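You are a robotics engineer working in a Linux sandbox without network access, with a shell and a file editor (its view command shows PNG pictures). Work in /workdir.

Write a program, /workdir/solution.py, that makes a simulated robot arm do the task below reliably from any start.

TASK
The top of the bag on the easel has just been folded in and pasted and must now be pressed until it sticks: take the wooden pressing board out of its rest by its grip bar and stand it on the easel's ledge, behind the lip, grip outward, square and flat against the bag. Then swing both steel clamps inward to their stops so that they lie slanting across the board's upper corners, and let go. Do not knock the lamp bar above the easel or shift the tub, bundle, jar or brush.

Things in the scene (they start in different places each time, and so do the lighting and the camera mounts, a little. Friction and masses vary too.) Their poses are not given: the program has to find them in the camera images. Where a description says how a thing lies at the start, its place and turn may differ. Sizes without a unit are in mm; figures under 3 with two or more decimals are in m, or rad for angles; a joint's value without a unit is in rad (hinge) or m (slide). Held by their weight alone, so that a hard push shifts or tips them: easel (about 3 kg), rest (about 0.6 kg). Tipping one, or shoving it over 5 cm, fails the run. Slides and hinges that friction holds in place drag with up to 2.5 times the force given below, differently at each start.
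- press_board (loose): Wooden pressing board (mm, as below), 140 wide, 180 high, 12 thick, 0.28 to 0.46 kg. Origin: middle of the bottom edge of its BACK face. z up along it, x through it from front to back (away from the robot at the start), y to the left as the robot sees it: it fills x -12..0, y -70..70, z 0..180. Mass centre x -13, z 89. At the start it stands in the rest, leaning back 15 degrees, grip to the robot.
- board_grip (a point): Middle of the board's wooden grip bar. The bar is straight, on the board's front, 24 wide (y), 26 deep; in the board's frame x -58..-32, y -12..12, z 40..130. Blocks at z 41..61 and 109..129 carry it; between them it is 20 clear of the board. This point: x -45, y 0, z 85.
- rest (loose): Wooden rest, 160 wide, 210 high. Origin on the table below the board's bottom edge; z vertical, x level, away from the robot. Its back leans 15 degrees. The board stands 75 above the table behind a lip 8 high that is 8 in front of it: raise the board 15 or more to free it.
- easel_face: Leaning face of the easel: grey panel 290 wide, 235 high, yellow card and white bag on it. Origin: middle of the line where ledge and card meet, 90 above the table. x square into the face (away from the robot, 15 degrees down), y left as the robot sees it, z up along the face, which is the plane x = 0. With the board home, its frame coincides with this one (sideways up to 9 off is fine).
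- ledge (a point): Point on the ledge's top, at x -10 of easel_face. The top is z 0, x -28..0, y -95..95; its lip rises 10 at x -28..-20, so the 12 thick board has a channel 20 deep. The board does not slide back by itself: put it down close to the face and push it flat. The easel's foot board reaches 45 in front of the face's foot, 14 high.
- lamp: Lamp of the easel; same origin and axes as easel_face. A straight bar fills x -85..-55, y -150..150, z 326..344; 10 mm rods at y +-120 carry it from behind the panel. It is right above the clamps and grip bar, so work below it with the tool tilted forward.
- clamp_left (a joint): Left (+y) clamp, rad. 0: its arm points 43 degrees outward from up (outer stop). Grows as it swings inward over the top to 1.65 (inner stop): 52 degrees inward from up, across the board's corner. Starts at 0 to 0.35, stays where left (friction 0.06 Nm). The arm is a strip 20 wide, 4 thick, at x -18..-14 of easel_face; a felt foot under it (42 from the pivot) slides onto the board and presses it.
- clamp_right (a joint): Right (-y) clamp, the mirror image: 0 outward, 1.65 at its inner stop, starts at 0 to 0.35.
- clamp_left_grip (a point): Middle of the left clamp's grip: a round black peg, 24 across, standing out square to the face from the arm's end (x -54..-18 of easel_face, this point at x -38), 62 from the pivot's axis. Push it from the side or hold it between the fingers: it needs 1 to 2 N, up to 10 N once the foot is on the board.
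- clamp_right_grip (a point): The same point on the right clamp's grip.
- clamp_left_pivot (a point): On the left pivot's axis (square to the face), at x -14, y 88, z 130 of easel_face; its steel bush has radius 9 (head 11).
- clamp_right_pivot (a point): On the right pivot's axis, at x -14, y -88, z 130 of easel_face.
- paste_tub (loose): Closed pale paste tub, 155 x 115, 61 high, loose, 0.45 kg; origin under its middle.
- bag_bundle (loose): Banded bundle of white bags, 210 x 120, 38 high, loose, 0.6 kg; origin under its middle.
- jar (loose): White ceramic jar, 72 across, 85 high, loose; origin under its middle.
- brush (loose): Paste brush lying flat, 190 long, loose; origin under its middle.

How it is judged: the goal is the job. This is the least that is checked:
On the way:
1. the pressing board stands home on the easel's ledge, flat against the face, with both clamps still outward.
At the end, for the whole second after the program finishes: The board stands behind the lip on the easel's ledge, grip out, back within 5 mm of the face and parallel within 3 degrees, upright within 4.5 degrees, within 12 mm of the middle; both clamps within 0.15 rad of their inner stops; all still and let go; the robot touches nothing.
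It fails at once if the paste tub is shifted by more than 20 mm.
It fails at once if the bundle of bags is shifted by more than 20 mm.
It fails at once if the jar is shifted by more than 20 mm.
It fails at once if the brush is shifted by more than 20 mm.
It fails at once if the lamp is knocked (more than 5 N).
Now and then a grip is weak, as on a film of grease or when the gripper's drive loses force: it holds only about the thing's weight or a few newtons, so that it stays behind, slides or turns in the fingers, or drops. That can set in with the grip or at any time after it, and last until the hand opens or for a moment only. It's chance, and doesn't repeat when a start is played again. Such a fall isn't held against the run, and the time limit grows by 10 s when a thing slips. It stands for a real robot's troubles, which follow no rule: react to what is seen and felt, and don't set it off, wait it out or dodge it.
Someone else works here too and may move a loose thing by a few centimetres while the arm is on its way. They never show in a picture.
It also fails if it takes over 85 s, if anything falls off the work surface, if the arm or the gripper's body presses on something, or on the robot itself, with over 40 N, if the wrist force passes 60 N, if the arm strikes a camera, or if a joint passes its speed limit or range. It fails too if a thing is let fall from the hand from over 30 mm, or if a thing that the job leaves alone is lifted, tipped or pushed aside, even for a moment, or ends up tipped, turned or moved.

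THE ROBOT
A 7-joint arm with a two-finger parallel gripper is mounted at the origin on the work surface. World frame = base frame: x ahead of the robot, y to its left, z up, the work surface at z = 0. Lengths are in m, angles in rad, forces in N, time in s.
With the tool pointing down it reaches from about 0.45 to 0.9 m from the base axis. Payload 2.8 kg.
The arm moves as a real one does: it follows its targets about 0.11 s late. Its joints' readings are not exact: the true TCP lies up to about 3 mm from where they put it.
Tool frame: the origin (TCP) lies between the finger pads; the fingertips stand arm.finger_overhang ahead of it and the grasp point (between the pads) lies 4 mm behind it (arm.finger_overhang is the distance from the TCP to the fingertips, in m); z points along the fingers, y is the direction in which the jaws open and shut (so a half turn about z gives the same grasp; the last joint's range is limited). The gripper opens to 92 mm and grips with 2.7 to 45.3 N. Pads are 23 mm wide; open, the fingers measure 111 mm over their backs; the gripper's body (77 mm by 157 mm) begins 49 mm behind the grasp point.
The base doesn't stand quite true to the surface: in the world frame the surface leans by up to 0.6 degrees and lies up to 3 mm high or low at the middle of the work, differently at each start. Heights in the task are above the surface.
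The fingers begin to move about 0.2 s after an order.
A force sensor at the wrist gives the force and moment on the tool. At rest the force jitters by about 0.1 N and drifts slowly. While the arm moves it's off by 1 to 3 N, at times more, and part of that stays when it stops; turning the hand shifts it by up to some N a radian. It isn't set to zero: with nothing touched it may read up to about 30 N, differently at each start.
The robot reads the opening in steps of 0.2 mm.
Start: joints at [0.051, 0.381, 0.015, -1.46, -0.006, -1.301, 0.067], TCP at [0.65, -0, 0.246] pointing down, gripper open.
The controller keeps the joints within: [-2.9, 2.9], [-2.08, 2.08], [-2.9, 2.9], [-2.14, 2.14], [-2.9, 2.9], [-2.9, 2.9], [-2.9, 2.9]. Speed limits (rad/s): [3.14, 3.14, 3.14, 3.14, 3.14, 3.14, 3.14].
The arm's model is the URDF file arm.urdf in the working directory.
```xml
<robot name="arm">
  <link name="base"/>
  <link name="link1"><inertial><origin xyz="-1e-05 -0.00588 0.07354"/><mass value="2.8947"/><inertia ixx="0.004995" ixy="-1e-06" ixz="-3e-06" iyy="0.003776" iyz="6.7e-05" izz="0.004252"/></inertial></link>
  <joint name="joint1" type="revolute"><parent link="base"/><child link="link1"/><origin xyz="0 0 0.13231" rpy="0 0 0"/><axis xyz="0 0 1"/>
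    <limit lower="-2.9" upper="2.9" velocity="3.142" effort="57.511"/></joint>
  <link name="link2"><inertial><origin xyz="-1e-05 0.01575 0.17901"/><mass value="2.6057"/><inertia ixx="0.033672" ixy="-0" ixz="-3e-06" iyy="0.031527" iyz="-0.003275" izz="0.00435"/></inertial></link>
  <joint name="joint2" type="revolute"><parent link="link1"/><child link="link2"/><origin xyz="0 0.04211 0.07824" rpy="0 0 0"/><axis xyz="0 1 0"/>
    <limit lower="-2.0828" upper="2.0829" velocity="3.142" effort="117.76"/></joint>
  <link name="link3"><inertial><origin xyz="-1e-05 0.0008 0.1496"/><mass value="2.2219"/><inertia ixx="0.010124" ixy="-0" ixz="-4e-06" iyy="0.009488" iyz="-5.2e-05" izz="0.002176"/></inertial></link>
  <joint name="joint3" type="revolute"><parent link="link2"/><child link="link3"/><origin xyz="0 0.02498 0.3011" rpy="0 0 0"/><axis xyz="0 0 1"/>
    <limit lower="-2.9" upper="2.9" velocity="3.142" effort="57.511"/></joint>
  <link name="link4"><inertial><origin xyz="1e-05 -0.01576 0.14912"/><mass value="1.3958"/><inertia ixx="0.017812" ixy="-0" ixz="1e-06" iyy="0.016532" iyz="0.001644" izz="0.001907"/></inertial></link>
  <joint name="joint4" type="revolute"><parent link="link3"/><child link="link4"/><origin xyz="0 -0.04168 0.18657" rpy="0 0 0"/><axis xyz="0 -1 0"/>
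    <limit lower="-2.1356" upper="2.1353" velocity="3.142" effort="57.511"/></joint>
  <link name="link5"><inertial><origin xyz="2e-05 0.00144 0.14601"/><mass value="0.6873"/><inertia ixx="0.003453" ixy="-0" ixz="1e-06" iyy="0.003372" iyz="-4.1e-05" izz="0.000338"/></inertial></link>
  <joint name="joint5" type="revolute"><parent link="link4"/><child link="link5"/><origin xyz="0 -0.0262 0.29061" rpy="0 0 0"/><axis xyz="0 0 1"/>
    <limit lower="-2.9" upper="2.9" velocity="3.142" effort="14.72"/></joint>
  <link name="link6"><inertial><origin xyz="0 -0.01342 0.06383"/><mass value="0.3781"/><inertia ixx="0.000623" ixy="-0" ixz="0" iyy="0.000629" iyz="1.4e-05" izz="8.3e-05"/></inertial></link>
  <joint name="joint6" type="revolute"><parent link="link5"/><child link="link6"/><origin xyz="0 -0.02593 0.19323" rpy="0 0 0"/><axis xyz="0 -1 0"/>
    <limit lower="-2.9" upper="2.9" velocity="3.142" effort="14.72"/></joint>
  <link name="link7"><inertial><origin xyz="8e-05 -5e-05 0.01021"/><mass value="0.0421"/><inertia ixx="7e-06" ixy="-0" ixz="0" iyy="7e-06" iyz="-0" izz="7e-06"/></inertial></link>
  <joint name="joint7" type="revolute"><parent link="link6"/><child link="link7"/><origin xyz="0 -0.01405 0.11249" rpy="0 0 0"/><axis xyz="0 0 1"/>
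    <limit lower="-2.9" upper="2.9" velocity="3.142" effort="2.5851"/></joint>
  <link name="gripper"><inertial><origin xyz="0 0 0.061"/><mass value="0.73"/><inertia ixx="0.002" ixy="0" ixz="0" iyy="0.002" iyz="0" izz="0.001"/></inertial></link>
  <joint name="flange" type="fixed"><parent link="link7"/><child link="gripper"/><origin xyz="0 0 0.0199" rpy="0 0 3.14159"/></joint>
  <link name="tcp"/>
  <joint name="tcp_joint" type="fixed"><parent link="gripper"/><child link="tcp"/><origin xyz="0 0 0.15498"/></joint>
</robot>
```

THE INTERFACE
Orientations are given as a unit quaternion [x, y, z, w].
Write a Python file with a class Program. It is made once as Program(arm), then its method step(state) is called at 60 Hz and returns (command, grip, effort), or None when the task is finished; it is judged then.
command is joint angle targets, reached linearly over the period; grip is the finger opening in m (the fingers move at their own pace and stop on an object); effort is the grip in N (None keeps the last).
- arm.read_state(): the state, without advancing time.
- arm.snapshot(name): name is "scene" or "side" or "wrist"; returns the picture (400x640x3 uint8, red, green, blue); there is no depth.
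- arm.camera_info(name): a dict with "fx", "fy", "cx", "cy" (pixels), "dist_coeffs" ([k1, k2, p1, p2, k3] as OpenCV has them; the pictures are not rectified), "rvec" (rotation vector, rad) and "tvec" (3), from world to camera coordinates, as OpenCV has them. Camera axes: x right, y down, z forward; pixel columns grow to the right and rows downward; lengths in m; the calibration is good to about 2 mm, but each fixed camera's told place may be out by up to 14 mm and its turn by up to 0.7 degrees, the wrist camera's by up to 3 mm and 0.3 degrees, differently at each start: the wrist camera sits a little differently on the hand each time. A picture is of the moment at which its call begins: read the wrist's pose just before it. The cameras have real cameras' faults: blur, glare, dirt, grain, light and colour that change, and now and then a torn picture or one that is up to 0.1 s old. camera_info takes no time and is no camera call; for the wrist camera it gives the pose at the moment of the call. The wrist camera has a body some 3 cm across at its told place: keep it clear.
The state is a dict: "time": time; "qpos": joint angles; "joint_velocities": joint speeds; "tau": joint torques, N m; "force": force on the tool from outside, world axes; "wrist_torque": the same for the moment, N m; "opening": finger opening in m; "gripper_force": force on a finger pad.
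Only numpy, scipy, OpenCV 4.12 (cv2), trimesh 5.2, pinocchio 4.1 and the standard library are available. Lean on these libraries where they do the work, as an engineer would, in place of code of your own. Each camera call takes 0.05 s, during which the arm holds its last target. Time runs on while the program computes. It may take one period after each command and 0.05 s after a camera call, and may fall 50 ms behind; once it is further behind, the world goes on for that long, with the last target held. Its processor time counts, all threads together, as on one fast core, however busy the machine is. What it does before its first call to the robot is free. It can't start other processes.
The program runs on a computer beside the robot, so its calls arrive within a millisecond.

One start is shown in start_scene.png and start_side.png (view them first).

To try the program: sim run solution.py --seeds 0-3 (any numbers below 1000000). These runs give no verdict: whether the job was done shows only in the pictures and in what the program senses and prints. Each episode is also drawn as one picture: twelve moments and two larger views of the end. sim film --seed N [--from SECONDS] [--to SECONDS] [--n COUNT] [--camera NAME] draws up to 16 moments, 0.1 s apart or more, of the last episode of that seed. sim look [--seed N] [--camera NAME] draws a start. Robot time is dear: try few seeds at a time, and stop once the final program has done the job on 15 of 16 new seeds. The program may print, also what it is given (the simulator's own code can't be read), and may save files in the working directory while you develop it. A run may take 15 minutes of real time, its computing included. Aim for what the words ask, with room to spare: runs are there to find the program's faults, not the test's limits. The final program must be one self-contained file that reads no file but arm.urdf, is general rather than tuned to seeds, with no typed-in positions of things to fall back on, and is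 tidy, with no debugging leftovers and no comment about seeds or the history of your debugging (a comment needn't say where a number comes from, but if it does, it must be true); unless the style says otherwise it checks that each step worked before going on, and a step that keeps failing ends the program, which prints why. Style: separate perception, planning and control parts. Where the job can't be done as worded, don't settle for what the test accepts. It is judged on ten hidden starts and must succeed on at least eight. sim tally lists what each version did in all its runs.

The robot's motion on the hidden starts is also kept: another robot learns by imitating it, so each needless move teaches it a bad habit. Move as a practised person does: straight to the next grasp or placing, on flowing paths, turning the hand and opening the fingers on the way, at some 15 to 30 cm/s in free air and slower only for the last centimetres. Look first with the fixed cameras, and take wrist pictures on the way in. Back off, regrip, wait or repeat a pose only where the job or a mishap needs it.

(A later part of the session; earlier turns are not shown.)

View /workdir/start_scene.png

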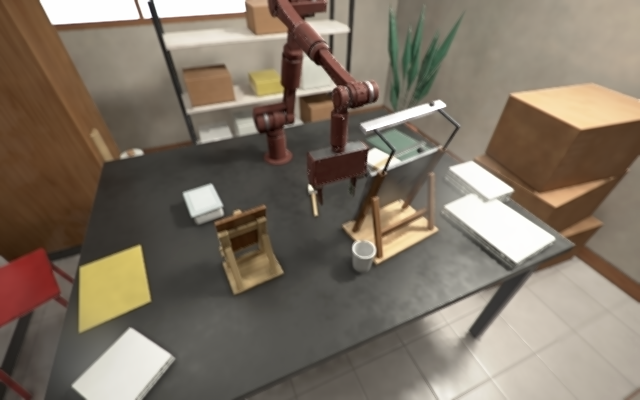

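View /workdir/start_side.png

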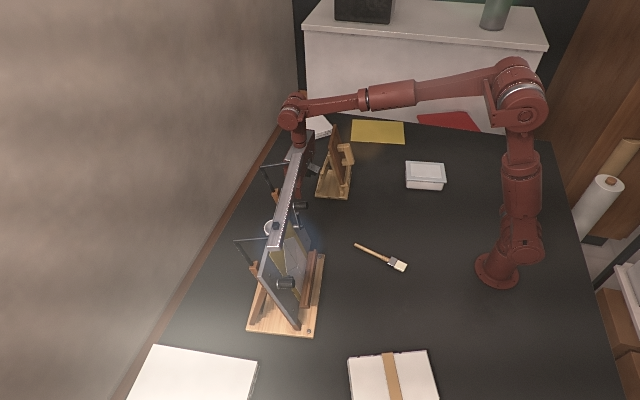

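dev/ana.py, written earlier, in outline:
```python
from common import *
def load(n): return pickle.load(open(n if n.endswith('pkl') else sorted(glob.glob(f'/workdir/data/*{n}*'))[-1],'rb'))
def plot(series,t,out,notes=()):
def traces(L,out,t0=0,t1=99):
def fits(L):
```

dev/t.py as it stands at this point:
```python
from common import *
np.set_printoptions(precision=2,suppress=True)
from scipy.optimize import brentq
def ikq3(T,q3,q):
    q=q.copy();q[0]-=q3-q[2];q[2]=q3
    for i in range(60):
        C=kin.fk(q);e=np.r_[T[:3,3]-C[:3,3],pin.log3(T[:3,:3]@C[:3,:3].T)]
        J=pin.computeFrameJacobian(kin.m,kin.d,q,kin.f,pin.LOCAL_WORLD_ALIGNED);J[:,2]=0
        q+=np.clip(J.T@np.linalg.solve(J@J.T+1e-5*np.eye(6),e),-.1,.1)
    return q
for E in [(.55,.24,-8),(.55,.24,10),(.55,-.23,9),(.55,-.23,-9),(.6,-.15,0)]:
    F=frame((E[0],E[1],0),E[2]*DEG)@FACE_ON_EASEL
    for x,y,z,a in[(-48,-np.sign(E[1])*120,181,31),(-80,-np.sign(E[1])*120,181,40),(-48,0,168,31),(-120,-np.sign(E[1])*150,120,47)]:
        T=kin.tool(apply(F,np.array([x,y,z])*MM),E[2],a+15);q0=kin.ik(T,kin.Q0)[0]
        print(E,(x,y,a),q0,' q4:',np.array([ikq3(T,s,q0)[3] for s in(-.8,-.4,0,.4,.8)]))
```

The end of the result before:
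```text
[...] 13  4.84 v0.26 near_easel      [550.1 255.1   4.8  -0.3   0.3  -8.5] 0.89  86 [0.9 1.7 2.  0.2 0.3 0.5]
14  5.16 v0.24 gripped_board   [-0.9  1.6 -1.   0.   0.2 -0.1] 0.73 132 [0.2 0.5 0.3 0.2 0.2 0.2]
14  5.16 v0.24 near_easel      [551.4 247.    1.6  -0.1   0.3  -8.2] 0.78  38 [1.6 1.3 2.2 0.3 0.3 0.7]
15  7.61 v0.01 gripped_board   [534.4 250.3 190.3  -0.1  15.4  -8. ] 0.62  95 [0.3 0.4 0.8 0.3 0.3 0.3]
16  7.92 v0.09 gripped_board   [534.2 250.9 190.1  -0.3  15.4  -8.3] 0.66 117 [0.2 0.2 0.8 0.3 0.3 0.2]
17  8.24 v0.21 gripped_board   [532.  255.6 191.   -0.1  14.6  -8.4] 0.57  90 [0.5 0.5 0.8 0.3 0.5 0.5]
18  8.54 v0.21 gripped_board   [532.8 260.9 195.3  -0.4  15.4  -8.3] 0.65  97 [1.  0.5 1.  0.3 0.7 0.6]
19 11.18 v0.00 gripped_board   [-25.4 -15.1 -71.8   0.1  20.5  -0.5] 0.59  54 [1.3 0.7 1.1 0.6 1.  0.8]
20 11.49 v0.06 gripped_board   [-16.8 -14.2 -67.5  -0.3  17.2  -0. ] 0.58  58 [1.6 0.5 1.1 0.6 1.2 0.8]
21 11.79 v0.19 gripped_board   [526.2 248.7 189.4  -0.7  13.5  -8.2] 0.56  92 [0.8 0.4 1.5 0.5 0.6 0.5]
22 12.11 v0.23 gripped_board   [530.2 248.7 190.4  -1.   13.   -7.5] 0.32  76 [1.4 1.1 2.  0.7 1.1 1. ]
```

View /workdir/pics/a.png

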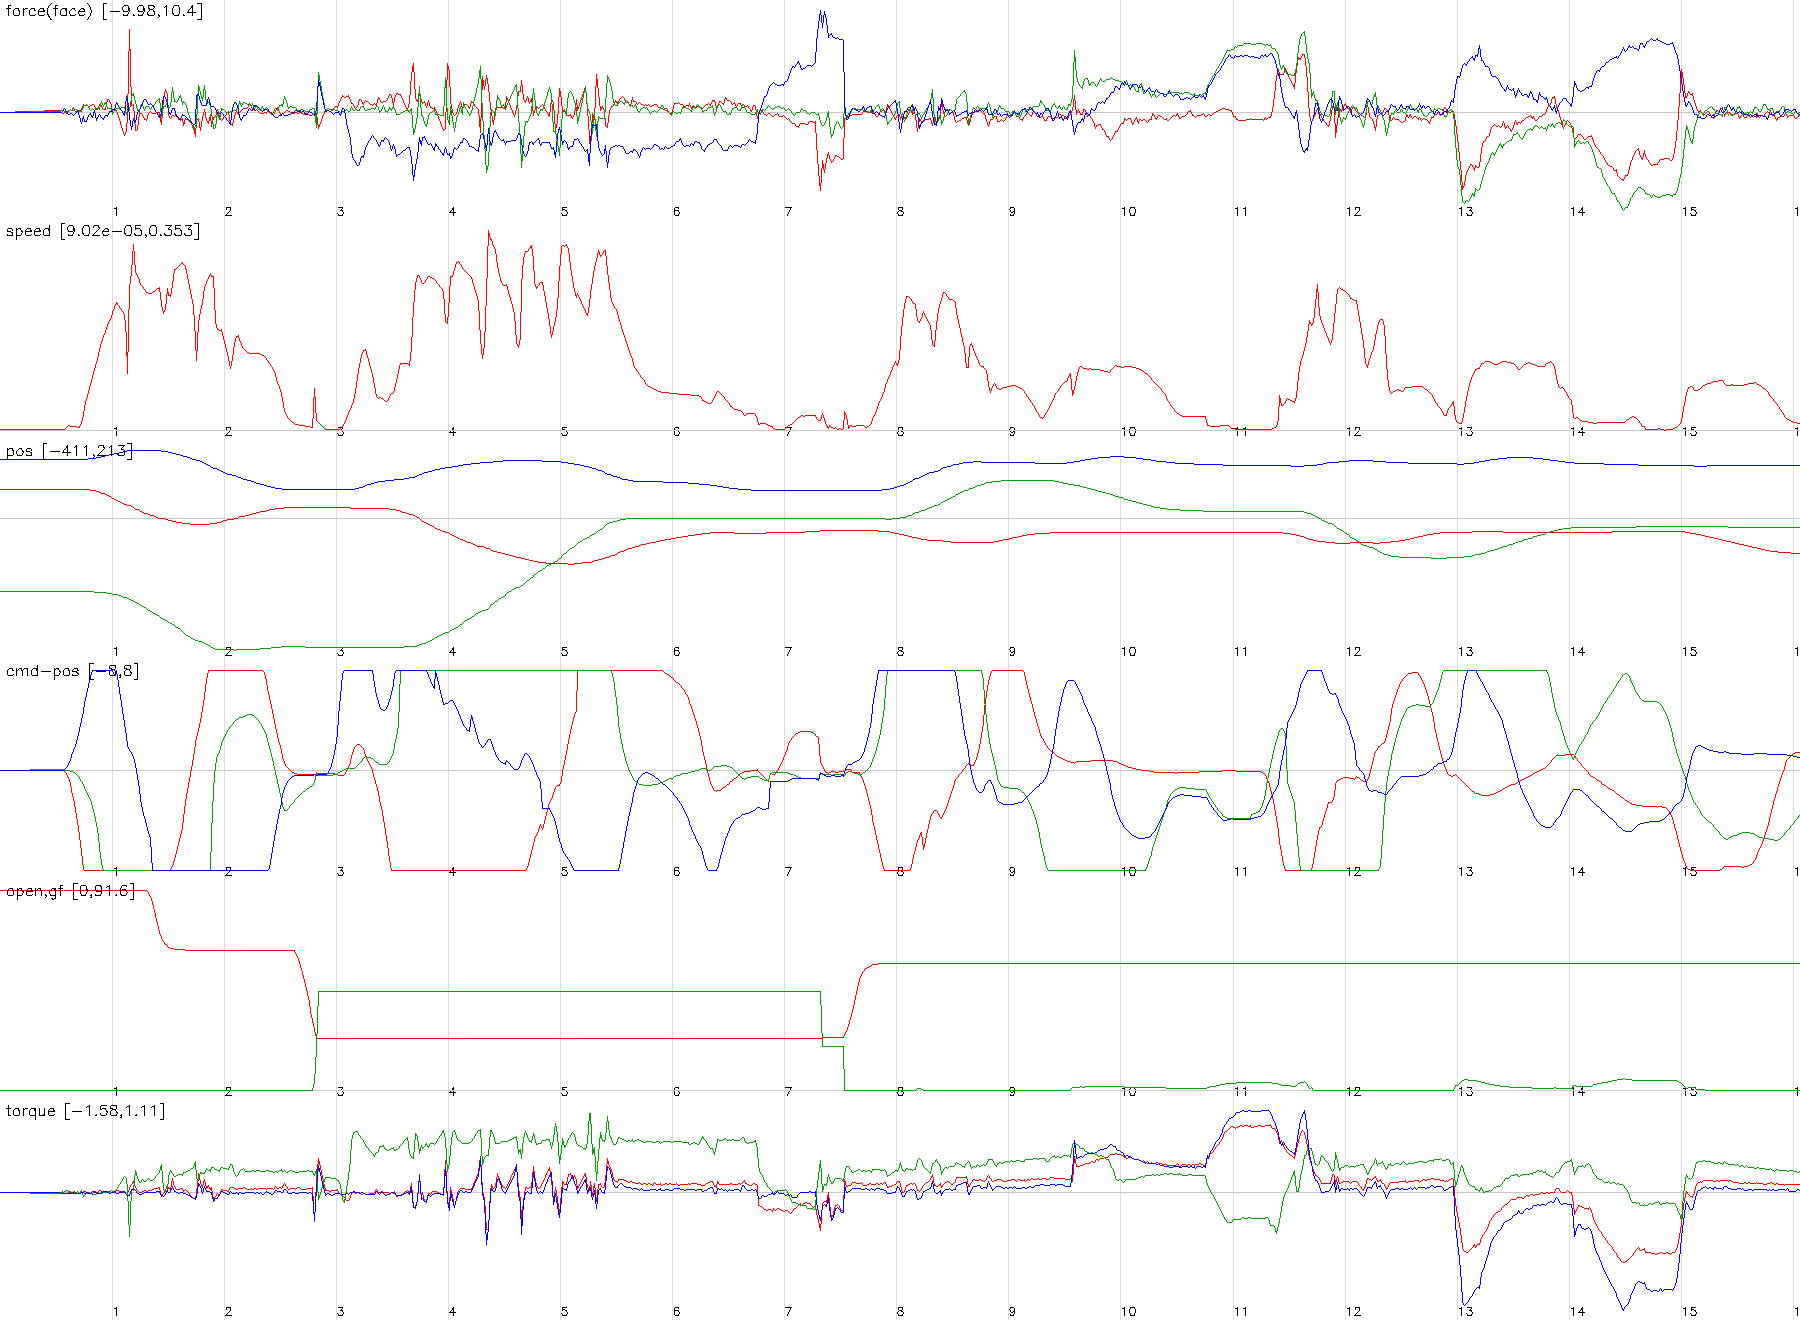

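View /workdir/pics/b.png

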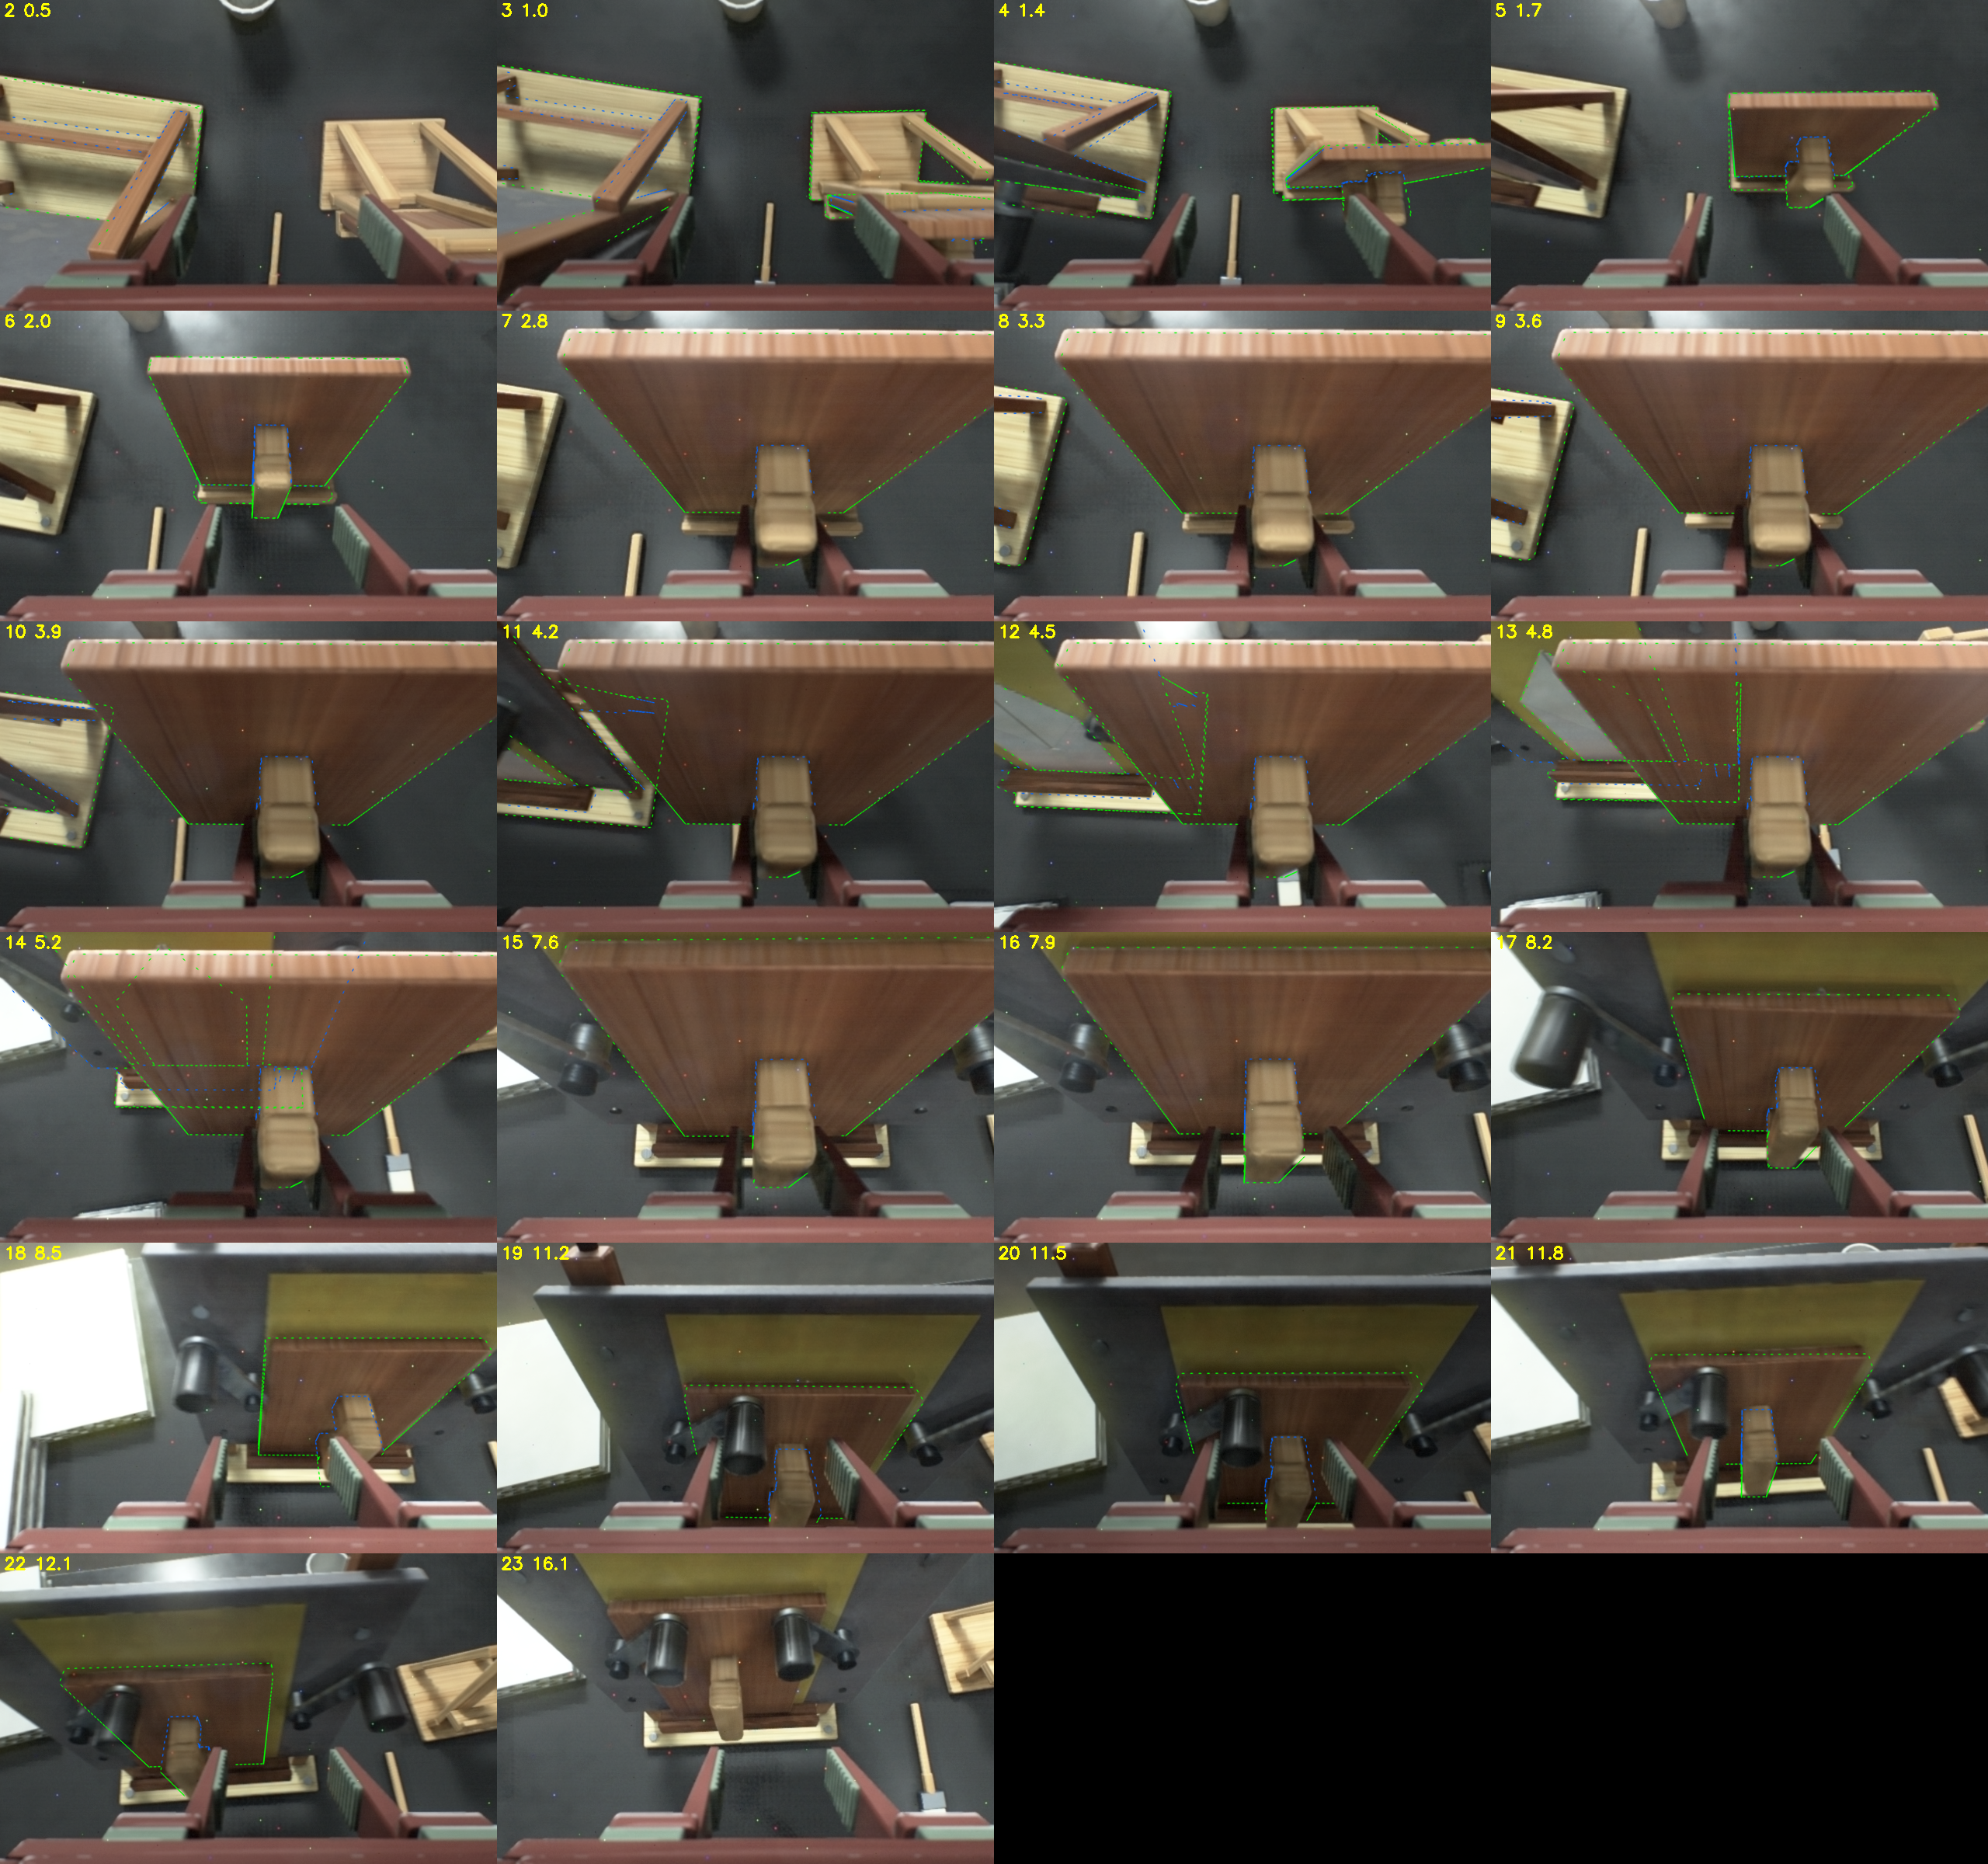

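```bash
cd /workdir; cat > dev/sysid.py <<'E'
from ana import *
from scipy.optimize import least_squares
from scipy import signal
L=load('1987.68');T=[x for x in L['ticks'] if x[1]]
t=np.array([s['time'] for s,_ in T]);q=np.array([s['qpos'] for s,_ in T]);c=np.array([x[0] for _,x in T]);v=np.array([s['joint_velocities'] for s,_ in T])
print(np.unique(np.round(np.diff(t)*60,1),return_counts=True))
dt=1/600;tt=np.arange(0,t[-1],dt);kt=[0];kv=[c[0]]
for i in range(1,len(t)-1):
    kt+=[t[i+1]-TICK+1e-6,t[i+1]];kv+=[c[i-1],c[i]]
kv=np.array(kv)
def sim(p,u):
    d,w,z=p;u=np.interp(tt-d,tt,u);b,a=signal.bilinear([w*w],[1,2*z*w,w*w],1/dt);return signal.lfilter(b,a,u-u[0])+u[0]
for j in (0,1,3,5):
    u=np.interp(tt,kt,kv[:,j]);m=(t>.5)&(t<5.5)
    r=least_squares(lambda p:(np.interp(t,tt,np.gradient(sim(p,u),dt))-v[:,j])[m],[.05,30,.8],diff_step=.02);print(j,r.x.tolist(),np.std(r.fun),np.std(v[m,j]))
    if j==0:P=r.x
tt=np.arange(0,2,dt);k=np.arange(120)
def ripple(off,n=len('123456')):
    cmd=k*1.0;cmd[60-len(off)//2+1:61]+=off[:len(off)//2];cmd[61:64]=cmd[60];cmd[64:64+len(off)//2]+=off[len(off)//2:]
    y=np.gradient(sim(P,np.interp(tt,k/60,cmd/60)),dt);return (y-1)[500:900]
print('none',ripple(np.zeros(2)).min(),ripple(np.zeros(2)).max())
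for n in(2,4,6,8):
    r=least_squares(lambda o:np.r_[ripple(o),.1*o],np.zeros(n));print(r.x.round(2).tolist(),r.fun[:-n].min(),r.fun[:-n].max())
E
python3 dev/sysid.py
cat > dev/t.py <<'E'
from ana import *
ims=[]
for n in('1993.43','1987.68'):
    L=load(n)
    for k in(19,23):
        cam,st,i,im=L['pics'][k];p=pic_of(st,i,im)
        f=locate(Model(EASEL,.012),L['face']@inverse(FACE_ON_EASEL),p,spread_of(6,6,3,.3,.3,1),placed(BOARD,L['face']) if n[2]=='8' else ());F=f.pose@FACE_ON_EASEL;print(show(inverse(L['face'])@F),f.support,clamp_angle(p,F,1),clamp_angle(p,F,-1))
        o=draw(p,[(Model(EASEL,.012),f.pose,())],1.5)
        for s in(1,-1):
            y,z=peg_centre(s,1.65);a=np.linspace(0,6.3,20)
            for x in(-54,-18):
                for u in p.project(apply(F,np.c_[0*a+x,y+12*np.cos(a),z+12*np.sin(a)]*MM))[0]:cv2.circle(o,tuple((u*1.5).astype(int)),1,(0,0,255),-1)
        ims.append(o)
mont(ims,2,'/workdir/pics/a.png')
E
python3 dev/t.py
```

View /workdir/pics/a.png

```text
(array([ 1. ,  4. , 31.5]), array([852,  20,   1]))
0 [0.019928324174808224, 21.9493337503287, 0.8765485771048381] 0.045216800530808315 0.5750612830766682
1 [0.033033090422938685, 26.09582586625728, 0.8893814691259632] 0.020112318535396138 0.37343034450510904
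3 [0.025648473528735043, 27.6893306268704, 1.1019396299869486] 0.017586163595347412 0.23222510671885283
5 [0.024359297535428405, 62.84196783384387, 2.5255350846366653] 0.04050269540814892 0.3111474495155791
none -0.3391461520622854 0.12331691617726381
[1.37, 1.34] -0.1490688092235395 0.1171336578650326
[-1.05, 1.46, 1.29, -0.33] -0.11943386679837886 0.09757916100161612
[0.27, -1.23, 1.48, 1.29, -0.32, 0.02] -0.1194374191094908 0.09527921221639346
[-0.04, 0.3, -1.24, 1.48, 1.28, -0.33, 0.05, -0.04] -0.11942494301583262 0.09524551785685764
[ 2.  -2.   1.1  0.1  0.2  0. ] 0.6949237686903935 1.6000000000000003 None
[ 0.9 -1.   2.7  0.1  0.3 -0.1] 0.7622600969881306 1.6800000000000002 1.6400000000000003
[ 3.3  1.2 -0.1 -0.   0.  -0.2] 0.6172684840970891 1.6000000000000003 None
[-1.1 -2.4 -0.5 -0.8  0.1  2.3] 0.6848199188803106 None None
```

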